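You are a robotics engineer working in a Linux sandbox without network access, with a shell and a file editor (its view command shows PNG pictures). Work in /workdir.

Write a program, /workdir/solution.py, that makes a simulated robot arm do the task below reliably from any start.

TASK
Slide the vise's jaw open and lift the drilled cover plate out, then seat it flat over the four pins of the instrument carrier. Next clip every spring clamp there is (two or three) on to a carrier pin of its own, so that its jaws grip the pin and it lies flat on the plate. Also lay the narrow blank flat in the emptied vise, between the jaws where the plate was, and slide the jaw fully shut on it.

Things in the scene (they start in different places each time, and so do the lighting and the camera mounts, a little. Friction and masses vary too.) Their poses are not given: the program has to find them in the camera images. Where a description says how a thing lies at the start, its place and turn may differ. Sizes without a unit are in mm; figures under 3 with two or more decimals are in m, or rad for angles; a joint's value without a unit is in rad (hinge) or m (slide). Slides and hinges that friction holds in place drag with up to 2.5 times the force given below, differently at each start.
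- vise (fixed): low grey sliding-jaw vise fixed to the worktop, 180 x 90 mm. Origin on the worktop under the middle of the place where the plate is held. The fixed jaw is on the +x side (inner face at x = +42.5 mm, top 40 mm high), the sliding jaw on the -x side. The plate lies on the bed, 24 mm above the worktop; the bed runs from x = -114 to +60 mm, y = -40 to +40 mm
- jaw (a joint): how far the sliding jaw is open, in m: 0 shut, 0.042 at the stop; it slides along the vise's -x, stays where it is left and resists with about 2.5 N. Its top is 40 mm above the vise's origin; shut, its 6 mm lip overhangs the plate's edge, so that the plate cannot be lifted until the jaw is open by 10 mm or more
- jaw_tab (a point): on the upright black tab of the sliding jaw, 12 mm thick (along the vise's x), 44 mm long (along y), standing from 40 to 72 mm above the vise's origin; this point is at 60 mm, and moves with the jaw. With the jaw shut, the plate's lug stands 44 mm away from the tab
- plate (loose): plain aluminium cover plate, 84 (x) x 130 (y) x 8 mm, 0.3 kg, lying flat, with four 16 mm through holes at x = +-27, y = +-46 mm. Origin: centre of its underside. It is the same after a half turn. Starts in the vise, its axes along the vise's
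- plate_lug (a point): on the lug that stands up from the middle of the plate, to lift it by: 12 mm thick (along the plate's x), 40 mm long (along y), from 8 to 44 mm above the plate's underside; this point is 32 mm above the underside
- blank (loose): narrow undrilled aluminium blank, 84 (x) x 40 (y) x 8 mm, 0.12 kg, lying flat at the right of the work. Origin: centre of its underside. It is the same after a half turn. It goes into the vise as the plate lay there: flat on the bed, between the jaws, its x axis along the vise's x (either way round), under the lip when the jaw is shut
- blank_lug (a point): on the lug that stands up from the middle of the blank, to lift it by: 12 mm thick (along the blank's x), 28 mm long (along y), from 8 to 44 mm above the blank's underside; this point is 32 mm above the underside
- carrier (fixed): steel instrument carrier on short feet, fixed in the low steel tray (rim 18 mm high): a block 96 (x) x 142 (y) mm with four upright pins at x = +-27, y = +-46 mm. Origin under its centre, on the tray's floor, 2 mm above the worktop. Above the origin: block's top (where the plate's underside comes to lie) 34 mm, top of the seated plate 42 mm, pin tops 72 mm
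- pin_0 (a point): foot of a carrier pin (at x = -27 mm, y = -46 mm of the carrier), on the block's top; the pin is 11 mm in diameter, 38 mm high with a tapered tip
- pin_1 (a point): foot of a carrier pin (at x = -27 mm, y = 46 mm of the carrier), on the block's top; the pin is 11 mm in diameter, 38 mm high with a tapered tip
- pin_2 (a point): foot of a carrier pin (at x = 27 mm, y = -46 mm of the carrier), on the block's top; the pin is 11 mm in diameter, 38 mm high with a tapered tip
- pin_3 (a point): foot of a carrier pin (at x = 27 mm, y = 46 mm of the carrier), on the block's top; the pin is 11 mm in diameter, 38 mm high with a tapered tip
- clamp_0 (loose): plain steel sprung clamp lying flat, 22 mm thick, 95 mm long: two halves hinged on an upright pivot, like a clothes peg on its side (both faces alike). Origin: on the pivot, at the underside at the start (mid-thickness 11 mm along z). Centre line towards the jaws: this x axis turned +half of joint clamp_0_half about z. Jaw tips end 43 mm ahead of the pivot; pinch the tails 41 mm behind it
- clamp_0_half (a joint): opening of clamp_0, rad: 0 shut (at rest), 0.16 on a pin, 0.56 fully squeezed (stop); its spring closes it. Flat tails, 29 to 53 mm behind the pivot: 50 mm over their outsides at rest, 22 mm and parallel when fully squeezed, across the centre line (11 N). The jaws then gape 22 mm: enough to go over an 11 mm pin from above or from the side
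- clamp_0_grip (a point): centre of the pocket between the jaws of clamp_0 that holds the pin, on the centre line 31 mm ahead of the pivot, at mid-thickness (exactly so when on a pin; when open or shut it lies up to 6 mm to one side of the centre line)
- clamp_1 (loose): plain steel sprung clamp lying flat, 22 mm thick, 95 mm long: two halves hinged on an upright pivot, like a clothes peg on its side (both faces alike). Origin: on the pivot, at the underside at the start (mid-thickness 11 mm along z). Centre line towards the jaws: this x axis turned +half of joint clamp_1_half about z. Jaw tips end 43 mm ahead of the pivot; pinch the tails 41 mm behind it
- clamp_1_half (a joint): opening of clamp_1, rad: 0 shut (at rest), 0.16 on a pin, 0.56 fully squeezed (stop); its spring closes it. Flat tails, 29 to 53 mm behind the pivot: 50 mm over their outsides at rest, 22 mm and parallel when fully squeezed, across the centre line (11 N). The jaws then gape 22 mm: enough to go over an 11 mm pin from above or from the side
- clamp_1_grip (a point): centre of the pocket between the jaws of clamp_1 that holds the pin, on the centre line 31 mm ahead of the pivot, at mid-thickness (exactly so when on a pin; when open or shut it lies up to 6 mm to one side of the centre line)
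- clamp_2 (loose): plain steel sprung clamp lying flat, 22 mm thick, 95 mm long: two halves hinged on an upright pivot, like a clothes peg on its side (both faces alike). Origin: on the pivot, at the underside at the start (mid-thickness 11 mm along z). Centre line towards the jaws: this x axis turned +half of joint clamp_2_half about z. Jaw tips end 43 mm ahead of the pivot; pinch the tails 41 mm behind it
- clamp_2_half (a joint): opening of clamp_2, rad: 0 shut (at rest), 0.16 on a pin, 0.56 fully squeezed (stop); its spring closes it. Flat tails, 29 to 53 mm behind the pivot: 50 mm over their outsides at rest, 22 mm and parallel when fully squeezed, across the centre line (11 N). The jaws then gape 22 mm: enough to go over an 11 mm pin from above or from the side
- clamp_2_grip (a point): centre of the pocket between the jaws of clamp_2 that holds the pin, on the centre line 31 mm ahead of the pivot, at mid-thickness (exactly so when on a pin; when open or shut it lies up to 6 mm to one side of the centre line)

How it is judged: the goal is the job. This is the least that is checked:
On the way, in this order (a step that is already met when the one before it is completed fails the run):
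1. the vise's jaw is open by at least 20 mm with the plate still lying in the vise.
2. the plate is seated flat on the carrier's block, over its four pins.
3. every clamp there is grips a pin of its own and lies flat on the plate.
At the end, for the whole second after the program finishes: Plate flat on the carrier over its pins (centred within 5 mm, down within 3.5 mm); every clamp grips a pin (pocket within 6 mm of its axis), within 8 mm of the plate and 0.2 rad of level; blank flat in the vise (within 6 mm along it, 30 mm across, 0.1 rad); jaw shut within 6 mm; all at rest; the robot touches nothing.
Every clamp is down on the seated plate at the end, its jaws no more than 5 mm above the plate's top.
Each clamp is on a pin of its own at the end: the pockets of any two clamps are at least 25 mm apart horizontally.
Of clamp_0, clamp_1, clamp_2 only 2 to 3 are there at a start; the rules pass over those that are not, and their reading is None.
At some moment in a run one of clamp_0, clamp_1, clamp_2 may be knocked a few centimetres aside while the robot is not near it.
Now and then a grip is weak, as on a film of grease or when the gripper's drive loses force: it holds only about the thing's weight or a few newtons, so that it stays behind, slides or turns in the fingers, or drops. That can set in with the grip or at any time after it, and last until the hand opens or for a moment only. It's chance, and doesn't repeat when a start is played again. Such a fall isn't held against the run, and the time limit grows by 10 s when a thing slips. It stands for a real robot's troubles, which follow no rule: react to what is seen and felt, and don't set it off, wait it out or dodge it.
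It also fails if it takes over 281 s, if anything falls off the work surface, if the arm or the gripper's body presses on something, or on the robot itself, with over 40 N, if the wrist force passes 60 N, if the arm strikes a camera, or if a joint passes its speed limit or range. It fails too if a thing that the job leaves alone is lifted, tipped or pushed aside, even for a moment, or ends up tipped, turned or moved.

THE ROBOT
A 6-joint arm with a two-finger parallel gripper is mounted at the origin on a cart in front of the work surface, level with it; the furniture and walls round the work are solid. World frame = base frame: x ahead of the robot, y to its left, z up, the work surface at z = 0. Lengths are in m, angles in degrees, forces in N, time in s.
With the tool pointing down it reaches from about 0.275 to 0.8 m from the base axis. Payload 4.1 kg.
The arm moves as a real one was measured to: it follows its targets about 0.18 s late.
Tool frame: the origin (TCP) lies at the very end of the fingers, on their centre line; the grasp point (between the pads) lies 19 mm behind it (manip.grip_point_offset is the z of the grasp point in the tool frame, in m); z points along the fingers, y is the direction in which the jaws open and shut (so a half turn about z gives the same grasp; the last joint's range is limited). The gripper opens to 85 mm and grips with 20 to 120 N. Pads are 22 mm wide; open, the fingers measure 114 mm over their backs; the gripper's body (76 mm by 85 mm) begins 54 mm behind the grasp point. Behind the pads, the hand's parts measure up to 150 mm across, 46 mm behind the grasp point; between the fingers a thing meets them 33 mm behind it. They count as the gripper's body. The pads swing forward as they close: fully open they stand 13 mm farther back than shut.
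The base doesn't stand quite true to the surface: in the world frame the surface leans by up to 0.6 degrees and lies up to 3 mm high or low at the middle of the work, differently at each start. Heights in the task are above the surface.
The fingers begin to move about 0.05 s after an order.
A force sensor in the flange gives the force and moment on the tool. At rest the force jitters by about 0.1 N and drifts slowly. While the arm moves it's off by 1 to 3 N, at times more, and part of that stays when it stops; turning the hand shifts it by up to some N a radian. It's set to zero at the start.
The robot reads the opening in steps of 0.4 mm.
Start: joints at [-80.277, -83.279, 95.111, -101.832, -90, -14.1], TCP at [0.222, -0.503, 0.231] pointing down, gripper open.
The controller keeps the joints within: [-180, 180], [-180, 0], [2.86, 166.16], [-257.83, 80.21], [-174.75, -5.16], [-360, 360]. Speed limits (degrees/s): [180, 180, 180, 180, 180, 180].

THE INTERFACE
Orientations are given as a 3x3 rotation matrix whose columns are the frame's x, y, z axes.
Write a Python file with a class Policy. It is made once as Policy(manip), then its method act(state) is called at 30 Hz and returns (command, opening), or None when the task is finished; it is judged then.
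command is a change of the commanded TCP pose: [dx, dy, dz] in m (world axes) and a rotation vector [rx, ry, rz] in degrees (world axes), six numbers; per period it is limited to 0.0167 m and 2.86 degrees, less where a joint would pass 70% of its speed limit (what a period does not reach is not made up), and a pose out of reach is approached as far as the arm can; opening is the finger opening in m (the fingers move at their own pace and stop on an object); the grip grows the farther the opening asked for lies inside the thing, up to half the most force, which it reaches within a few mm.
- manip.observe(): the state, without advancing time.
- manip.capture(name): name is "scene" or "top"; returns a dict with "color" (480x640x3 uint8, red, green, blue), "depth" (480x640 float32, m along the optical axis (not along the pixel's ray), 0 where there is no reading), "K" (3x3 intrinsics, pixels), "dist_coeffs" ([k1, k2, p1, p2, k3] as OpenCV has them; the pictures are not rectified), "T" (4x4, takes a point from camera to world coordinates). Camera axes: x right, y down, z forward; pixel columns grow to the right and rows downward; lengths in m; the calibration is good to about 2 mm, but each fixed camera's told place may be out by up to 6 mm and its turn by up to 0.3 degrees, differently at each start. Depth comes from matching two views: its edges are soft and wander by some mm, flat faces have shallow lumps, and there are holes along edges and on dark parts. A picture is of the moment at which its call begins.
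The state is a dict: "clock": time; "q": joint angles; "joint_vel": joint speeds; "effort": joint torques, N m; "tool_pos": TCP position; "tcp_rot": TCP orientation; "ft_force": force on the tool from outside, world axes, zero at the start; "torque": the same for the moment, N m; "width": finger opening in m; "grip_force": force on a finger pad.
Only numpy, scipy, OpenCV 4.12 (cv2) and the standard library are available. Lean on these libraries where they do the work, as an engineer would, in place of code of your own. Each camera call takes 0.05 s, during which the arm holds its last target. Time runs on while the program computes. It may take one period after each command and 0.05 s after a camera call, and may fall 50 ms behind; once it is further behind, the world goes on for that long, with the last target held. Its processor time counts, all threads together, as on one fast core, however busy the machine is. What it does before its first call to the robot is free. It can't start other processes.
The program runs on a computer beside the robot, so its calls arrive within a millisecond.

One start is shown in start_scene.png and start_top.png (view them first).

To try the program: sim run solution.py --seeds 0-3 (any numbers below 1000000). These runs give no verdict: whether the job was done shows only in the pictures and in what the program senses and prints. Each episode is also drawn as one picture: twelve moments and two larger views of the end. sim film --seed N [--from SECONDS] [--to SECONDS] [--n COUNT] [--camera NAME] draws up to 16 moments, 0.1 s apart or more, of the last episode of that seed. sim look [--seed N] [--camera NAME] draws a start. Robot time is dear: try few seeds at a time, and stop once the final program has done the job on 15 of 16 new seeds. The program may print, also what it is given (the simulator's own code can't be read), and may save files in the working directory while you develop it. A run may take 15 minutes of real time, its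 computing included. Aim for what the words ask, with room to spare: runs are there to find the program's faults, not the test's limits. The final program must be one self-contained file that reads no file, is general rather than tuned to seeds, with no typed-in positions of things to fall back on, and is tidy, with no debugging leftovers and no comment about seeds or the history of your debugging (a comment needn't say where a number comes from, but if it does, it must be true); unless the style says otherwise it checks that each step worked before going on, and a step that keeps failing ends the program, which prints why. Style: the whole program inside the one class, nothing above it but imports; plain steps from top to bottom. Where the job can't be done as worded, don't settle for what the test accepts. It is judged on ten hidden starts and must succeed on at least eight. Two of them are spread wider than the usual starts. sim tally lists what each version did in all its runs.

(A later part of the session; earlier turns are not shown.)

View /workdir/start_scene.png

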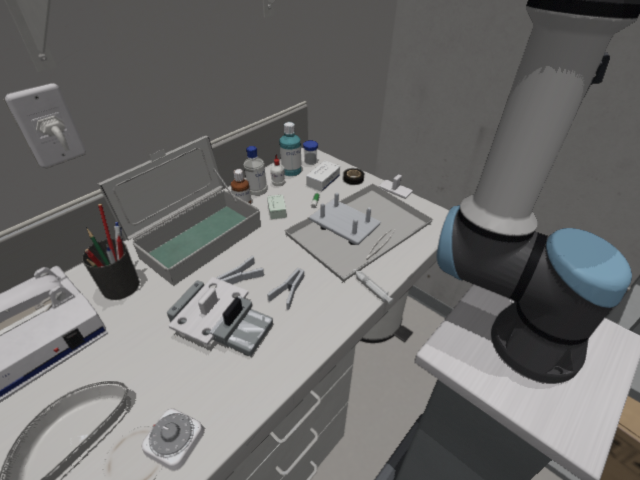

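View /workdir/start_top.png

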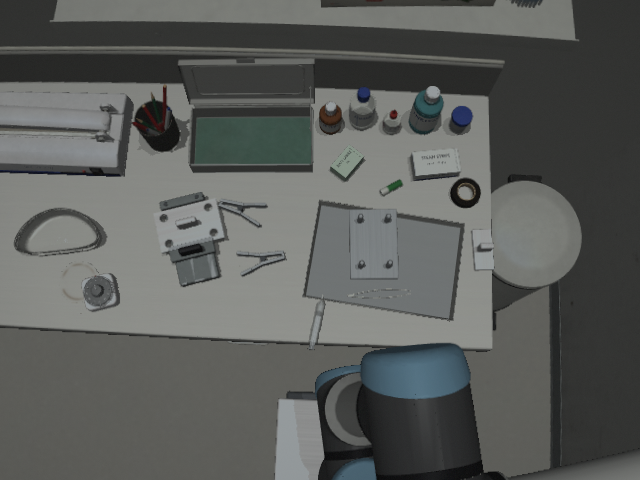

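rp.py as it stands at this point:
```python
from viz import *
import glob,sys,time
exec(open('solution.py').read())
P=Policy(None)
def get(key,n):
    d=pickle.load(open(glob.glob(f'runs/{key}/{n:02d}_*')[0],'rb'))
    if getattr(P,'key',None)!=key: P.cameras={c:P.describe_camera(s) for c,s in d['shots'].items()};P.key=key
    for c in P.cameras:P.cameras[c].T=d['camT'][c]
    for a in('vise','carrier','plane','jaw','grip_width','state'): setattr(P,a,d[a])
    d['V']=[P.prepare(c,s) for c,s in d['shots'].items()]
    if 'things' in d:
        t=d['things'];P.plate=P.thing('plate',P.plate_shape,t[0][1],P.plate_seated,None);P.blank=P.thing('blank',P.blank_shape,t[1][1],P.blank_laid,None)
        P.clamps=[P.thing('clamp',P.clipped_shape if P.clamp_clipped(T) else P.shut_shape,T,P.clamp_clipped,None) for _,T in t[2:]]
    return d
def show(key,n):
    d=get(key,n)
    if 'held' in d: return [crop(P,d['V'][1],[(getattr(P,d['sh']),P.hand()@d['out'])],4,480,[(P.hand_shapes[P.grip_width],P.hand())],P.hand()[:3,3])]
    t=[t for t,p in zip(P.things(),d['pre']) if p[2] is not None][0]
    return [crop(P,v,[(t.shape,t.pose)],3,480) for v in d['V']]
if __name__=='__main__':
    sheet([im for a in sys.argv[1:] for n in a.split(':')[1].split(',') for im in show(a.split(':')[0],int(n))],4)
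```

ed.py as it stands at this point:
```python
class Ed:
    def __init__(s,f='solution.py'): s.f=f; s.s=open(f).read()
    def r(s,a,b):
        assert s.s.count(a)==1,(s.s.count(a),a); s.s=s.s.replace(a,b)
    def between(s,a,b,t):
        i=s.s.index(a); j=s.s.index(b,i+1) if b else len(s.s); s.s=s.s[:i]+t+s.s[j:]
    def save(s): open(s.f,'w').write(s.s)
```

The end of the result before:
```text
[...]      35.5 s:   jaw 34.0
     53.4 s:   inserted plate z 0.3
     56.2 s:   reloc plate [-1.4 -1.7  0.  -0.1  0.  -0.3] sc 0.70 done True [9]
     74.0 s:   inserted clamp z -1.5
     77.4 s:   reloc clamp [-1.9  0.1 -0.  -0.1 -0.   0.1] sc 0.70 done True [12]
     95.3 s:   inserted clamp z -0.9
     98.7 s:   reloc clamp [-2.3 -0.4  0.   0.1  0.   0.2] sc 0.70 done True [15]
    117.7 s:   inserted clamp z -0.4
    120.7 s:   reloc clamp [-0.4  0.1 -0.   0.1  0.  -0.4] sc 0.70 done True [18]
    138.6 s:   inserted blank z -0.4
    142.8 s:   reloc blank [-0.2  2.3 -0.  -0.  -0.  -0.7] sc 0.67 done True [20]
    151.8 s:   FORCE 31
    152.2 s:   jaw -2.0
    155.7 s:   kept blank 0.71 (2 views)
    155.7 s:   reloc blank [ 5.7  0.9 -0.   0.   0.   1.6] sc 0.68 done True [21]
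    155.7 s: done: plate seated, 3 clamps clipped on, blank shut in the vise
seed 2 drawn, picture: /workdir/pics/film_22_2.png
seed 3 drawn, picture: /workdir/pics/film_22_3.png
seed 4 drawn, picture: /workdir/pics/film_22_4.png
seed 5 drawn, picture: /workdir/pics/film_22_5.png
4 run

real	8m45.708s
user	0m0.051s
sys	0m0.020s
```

```bash
cd /workdir; export OPENBLAS_NUM_THREADS=1; cat > fin.py <<'E'
from rp import *
ims=[]
for k in sys.argv[1:]:
    n=int(sorted(glob.glob(f'runs/{k}/*look*'))[-1].split('/')[-1][:2]);d=get(k,n)
    ims+=[crop(P,v,[],5,560,centre=P.apply(P.carrier,(0,0,50))) for v in d['V']]+[crop(P,d['V'][1],[],5,560,centre=P.apply(P.vise,(-20,0,30)))]
    for c in P.clamps:
        p=P.apply(inv(P.carrier)@c.pose,(31,0,0));pin=np.array(P.PINS)[norm(P.PINS-p[:2],axis=1).argmin()]
        T,s=P.climb(d['V'],c.shape,c.pose,P.bodies(c),(2,2,1,1))
        print(k,pin,'pin in clamp frame',P.apply(inv(c.pose)@P.carrier,(*pin,42)),'free fit',P.difference(inv(c.pose)@T,np.eye(4)))
sheet(ims,3)
E
python3 fin.py 155946 160028 182192 148960
```

View /workdir/a.png

```text
155946 [ 27 -46] pin in clamp frame [34.3   0.37 -0.02] free fit [ 0.24  2.92 -3.58  2.1  -1.8  -1.02]
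155946 [-27  46] pin in clamp frame [33.92  1.38 -0.05] free fit [-0.23 -1.43  1.29 -7.72  0.2  -2.67]
155946 [27 46] pin in clamp frame [32.38 -0.72  0.01] free fit [-0.55  0.3  -0.66  1.41  2.96  1.92]
160028 [-27  46] pin in clamp frame [31.27  0.23  0.04] free fit [-2.31  0.13  1.33 -6.97  3.21  2.1 ]
160028 [ 27 -46] pin in clamp frame [31.74  0.38  0.06] free fit [1.33 0.36 0.77 2.58 0.91 0.31]
182192 [ 27 -46] pin in clamp frame [31.96  0.8  -0.01] free fit [-2.09  2.52 -3.15  4.88  3.25 -0.52]
182192 [-27  46] pin in clamp frame [33.82 -1.41  0.01] free fit [-0.01 -0.58 -3.57 -1.47  5.11 -1.05]
182192 [-27 -46] pin in clamp frame [34.36 -1.25  0.01] free fit [-0.82  1.    2.59 -7.49  1.24  0.13]
148960 [ 27 -46] pin in clamp frame [32.93 -0.2  -0.  ] free fit [-0.19  0.04 -0.3   0.11  0.69  0.15]
148960 [-27  46] pin in clamp frame [33.31  0.28 -0.03] free fit [ 0.05  0.73 -0.61  1.07  1.78  0.2 ]
148960 [-27 -46] pin in clamp frame [31.4   0.16  0.04] free fit [ 0.21  0.63 -0.3   2.17 -0.21  0.85]
```

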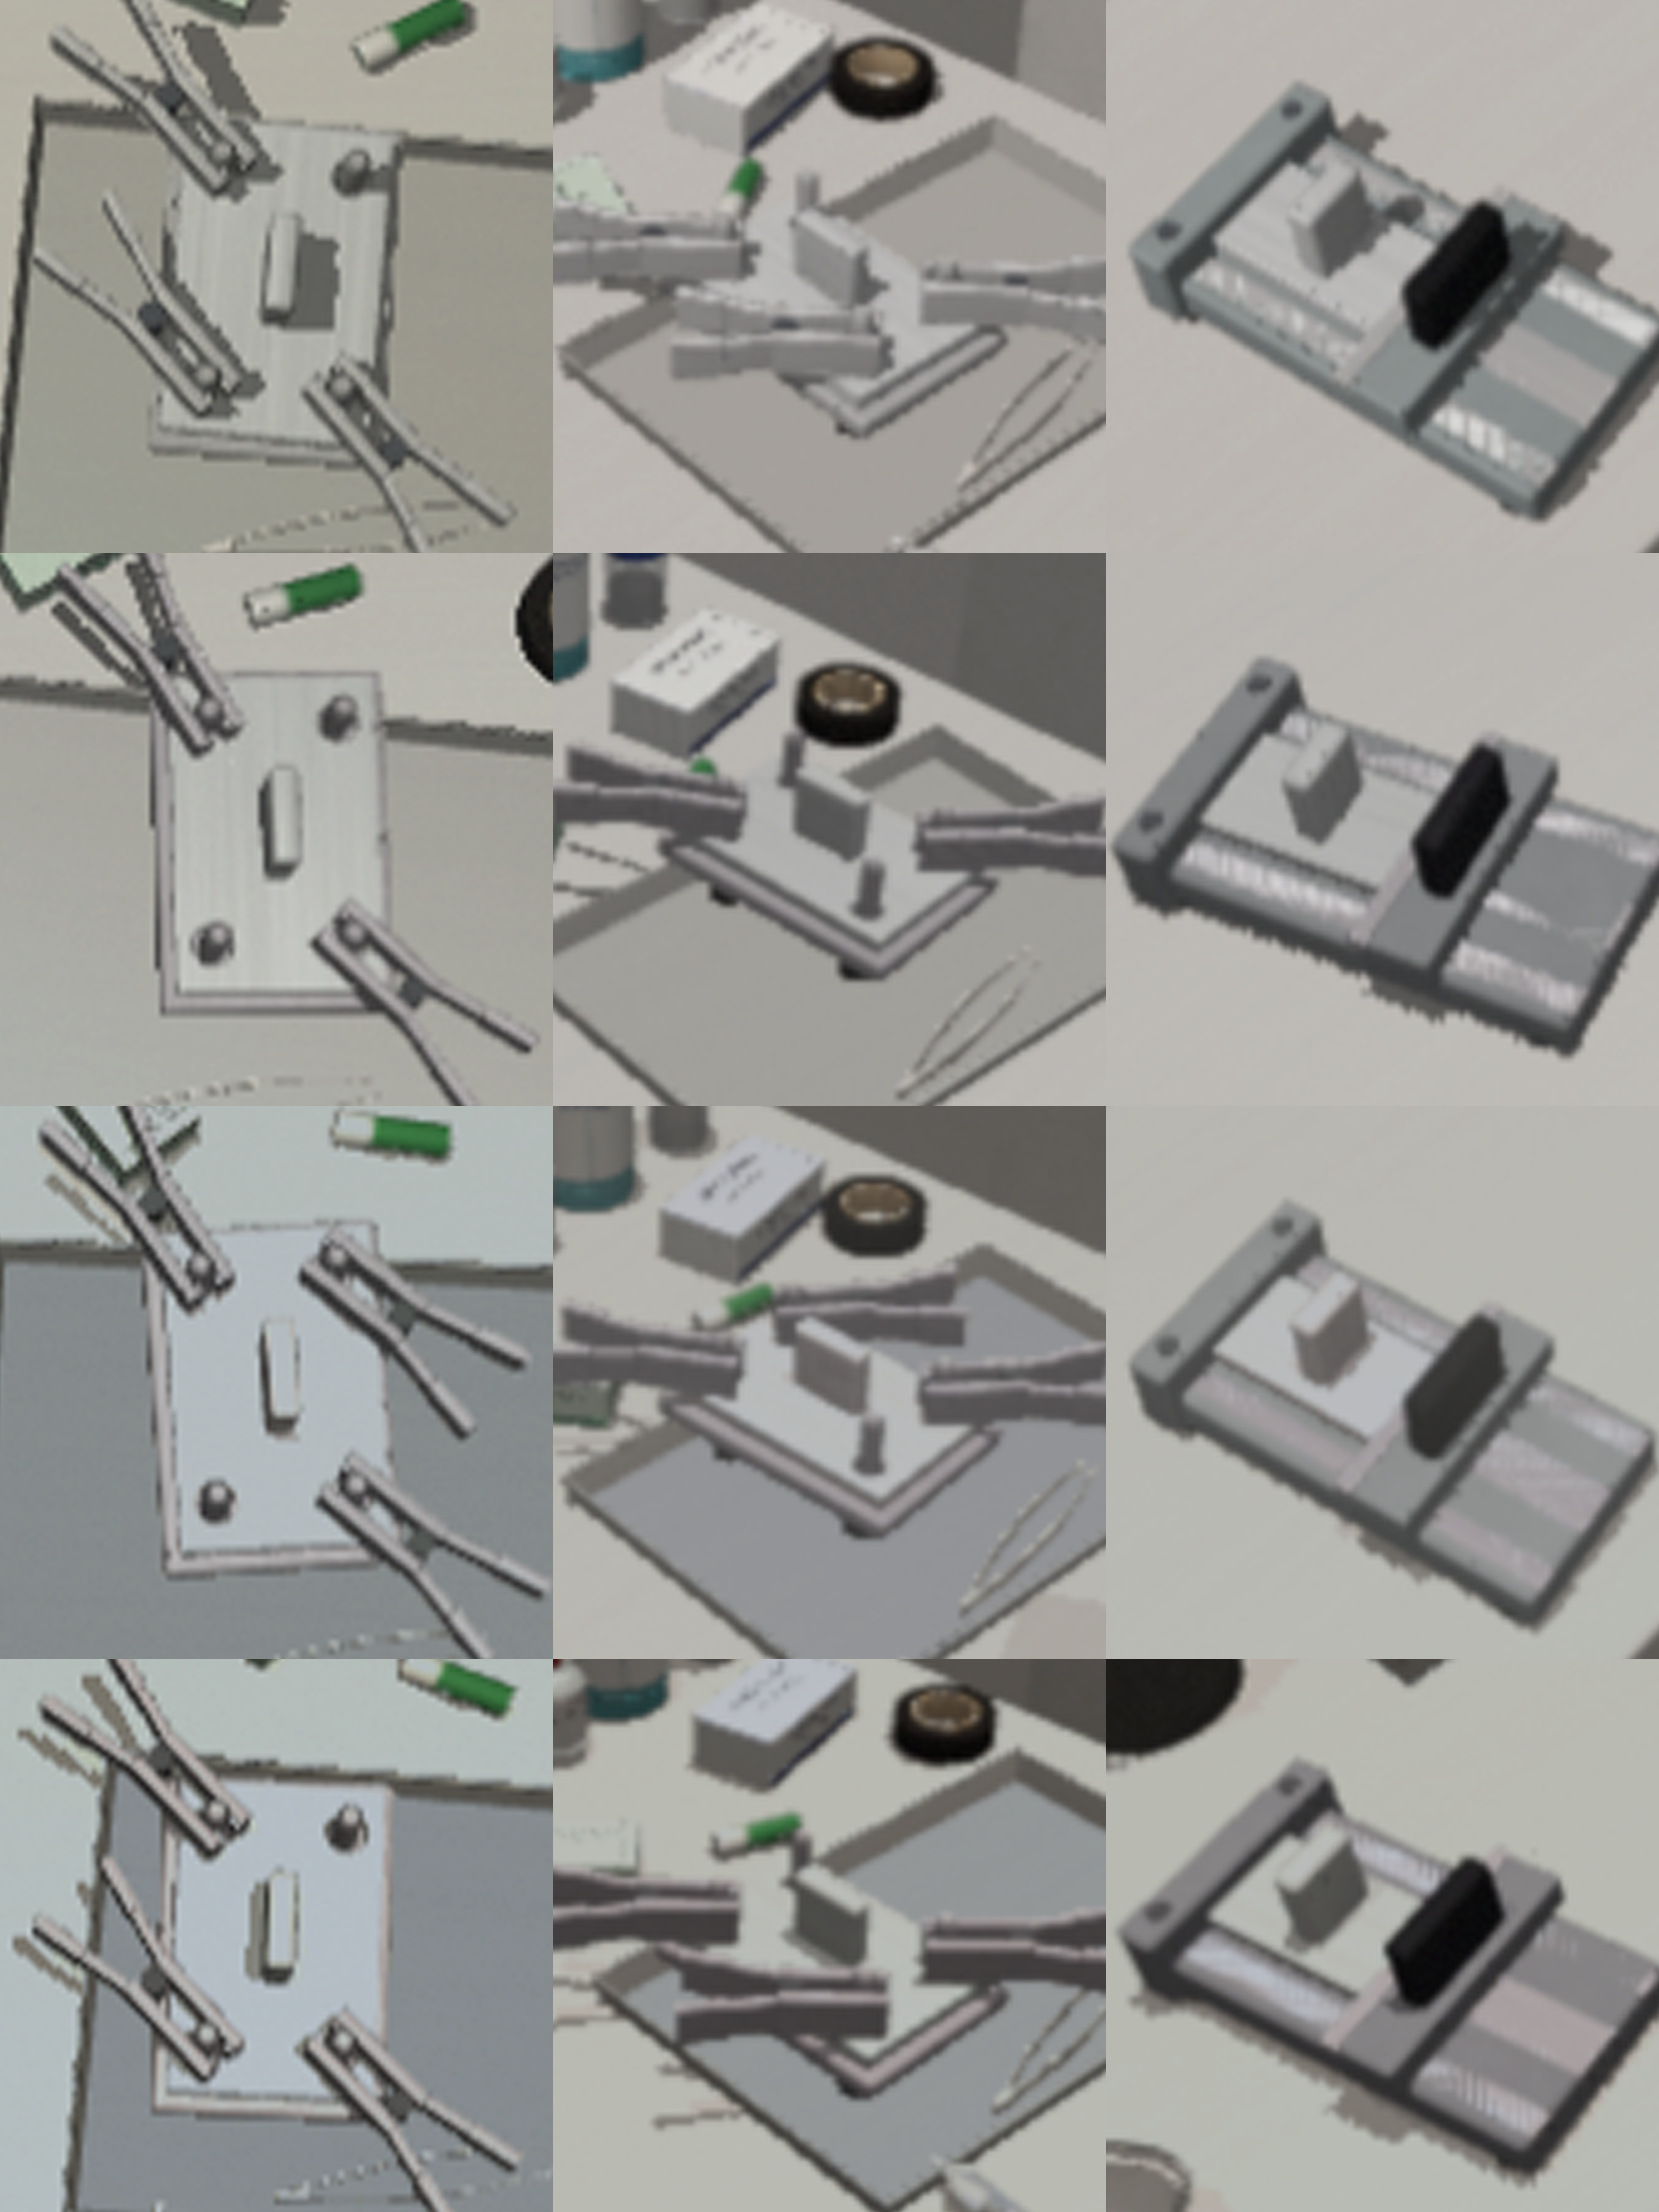

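```bash
cd /workdir; export OPENBLAS_NUM_THREADS=1; python3 - <<'E'
from ed import Ed
e=Ed()
e.r("    CLEAR = 128 ","    RELEASE_RETREAT = 2                       # and this far back as it shuts on a pin\n    CLEAR = 128 ")
e.r("goal = pin @ self.pose(-self.POCKET)","goal = pin @ self.pose(self.RELEASE_RETREAT - self.POCKET)")
e.save()
e=Ed('devtail.py')
e.r("        yield from super().look(); s.dump('look',s.parked,pre=pre)","        try: yield from super().look()\n        finally: s.dump('look',s.parked,pre=pre)")
e.save()
E
cat > droptail.py <<'E'

Dev=Policy
class Policy(Dev):
    armed=None; until=-1; did=()
    def pick(s,t,*a):
        r=yield from super().pick(t,*a)
        if r and t.name not in s.did:
            s.did+=(t.name,); g=np.random.default_rng(int(s.key)+len(s.did))
            y0=s.hand()[1,3]; y1=s.vise[1,3] if t.name=='blank' else s.carrier[1,3]+(30 if t.name=='plate' else 0)
            s.armed=(y0+(y1-y0)*g.uniform(.15,.95),np.sign(y1-y0),s.state['clock'])
        return r
    def insert(s,*a):
        if s.armed: s.armed=(s.hand()[1,3]-50,1,0)
        yield from super().insert(*a)
    def act(s,st):
        r=super().act(st)
        if s.armed and (s.hand()[1,3]-s.armed[0])*s.armed[1]>0 and s.grip_width:
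            s.armed=None; s.until=st['clock']+.6; s.w=.0135 if s.grip_width<15 else .054; s.note('  DROP at %s'%s.hand()[:3,3])
        if r and st['clock']<s.until: r=(r[0],s.w)
        return r
E
cat solution.py devtail.py droptail.py > drop.py;  time sim run drop.py --seeds 6-9 | grep -v "FORCE [23]"
```

```text
seed 6: ran (105.42 s, 12.62 s of it while the program computed)
  peaks (forces smoothed over 0.04 s; joint_speed as a share of its limit): {'wrist_N': 26.77, 'joint_speed': 0.6}
  printed:
    KEY 166303
     19.2 s:   touch -4.3
     25.3 s:   touch -3.2
     25.3 s: survey vise 0.60 car 0.65 plate 0.56 blank 0.59 clamp 0.65 clamp 0.64 clamp 0.64
     36.0 s:   jaw 34.0
     45.3 s:   DROP at [463.1  51.8 127.8]
     45.4 s:   weak True w 12.5 f 0.0
     46.1 s:   weak False w 2.7 f 0.0
     46.2 s: the plate fell
     49.1 s:   reloc plate [ 400.4   -7.9 -112.2   -0.    -0.    11.1] sc 0.55 done False [9]
     49.1 s: the plate is not in place yet, trying again
     58.2 s: the plate did not come along
     63.0 s:   reloc plate [ 0.  -1.6 -0.  -0.  -0.   0.1] sc 0.55 done False [10]
     63.0 s: the plate is not in place yet, trying again
     71.5 s: the plate did not come along
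     76.3 s:   reloc plate [ 0.  -1.6 -0.  -0.  -0.  -0. ] sc 0.55 done False [11]
     76.3 s: the plate is not in place yet, trying again
     84.9 s: the plate did not come along
     89.6 s:   reloc plate [-0.  -2.1  0.  -0.  -0.  -0.1] sc 0.55 done False [12]
     89.6 s: the plate is not in place yet, trying again
     98.1 s: the plate did not come along
    102.8 s:   reloc plate [-0.  -0.7 -0.   0.   0.  -0.1] sc 0.56 done False [13]
    Gave up: the plate is not in place after 5 tries.
seed 7: ran (50.73 s, 5.83 s of it while the program computed)
  peaks (forces smoothed over 0.04 s; joint_speed as a share of its limit): {'wrist_N': 22.3, 'joint_speed': 0.55}
  printed:
    KEY 167114
     18.9 s:   touch -2.9
     25.1 s:   touch -2.2
     25.1 s: survey vise 0.63 car 0.64 plate 0.60 blank 0.64 clamp 0.69 clamp 0.66
     33.8 s:   jaw 33.5
     43.2 s:   DROP at [473.7  37.9 127.8]
     43.3 s:   weak True w 12.5 f 0.0
     43.9 s:   held [-0.   8.3 -9.9 20.  -0.   0. ] [8]
     43.9 s: the plate fell
     43.9 s:   weak False w 2.7 f 0.0
     46.8 s:   reloc plate [  6.4 -30.4 -64.6 162.4  -0.7   6.9] sc 0.70 done False [9]
     46.8 s: the plate is not in place yet, trying again
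    Gave up: the plate lies too steeply to be gripped.
seed 8: ran (146.3 s, 9.93 s of it while the program computed)
  peaks (forces smoothed over 0.04 s; joint_speed as a share of its limit): {'wrist_N': 28.27, 'joint_speed': 0.67}
  printed:
    KEY 152331
     18.8 s:   touch -1.3
     25.1 s:   touch -0.7
     25.1 s: survey vise 0.65 car 0.66 plate 0.61 blank 0.63 clamp 0.67 clamp 0.62 clamp 0.62
     34.7 s:   jaw 34.5
     43.7 s:   DROP at [474.7 217.4 128.1]
     43.8 s:   weak True w 12.5 f 0.0
     44.5 s: the plate fell
     44.5 s:   weak False w 2.7 f 0.0
     47.8 s:   reloc plate [140.8  12.4 -94.8  -1.8  21.1 155.9] sc 0.66 done False [8]
     47.8 s: the plate is not in place yet, trying again
     70.4 s:   inserted plate z 1.2
     73.0 s:   reloc plate [ 1.2  0.3  0.  -0.   0.  -0.5] sc 0.69 done True [10]
     76.1 s: the clamp seems to have moved
     78.8 s:   reloc clamp [ 5.5  2.6 -0.   0.   0.   4.1] sc 0.67 done False [11]
     93.7 s:   DROP at [560.4  54.   96.5]
     93.8 s:   weak True w 21.2 f 29.1
     93.9 s: lost hold of the clamp
     93.9 s:   weak False w 30.2 f 6.9
     94.6 s:   inserted clamp z 4.2
     97.3 s:   reloc clamp [ -9.   46.5 -25.8  77.8  37.4  24.7] sc 0.57 done False [14]
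    116.6 s:   inserted clamp z -0.5
    120.0 s:   reloc clamp [-0.5  1.   0.   0.   0.   0.5] sc 0.66 done True [17]
    120.0 s: the clamp is not in place yet, trying again
    141.3 s:   inserted clamp z -0.6
    144.8 s:   reloc clamp [-1.6 -1.1  0.  -0.  -0.  -0.2] sc 0.67 done True [20]
    144.8 s: the clamp is not in place yet, trying again
    Gave up: the clamp lies too steeply to be gripped.
seed 9: ran (51.91 s, 6.77 s of it while the program computed)
  peaks (forces smoothed over 0.04 s; joint_speed as a share of its limit): {'wrist_N': 26.93, 'joint_speed': 0.47}
  printed:
    KEY 155530
     18.9 s:   touch -1.6
     25.3 s:   touch 0.2
     25.3 s: survey vise 0.61 car 0.67 plate 0.60 blank 0.63 clamp 0.68 clamp 0.66 clamp 0.65
     34.9 s:   jaw 34.5
     44.4 s:   DROP at [452.7  72.3 127.9]
     44.5 s:   weak True w 12.5 f 0.0
     45.1 s:   weak False w 2.7 f 0.0
     45.3 s:   held [ 0.   2.3  2.1 24.  -0.   0. ] [8]
     45.3 s: the plate fell
     48.2 s:   reloc plate [ 89.2 -31.8 -68.5 147.9  16.6  58. ] sc 0.55 done False [9]
     48.2 s: the plate is not in place yet, trying again
    Gave up: the plate lies too steeply to be gripped.
seed 6 drawn, picture: /workdir/pics/film_26_6.png
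seed 7 drawn, picture: /workdir/pics/film_26_7.png
seed 8 drawn, picture: /workdir/pics/film_26_8.png
seed 9 drawn, picture: /workdir/pics/film_26_9.png
4 run

real	7m23.519s
user	0m0.061s
sys	0m0.012s
```

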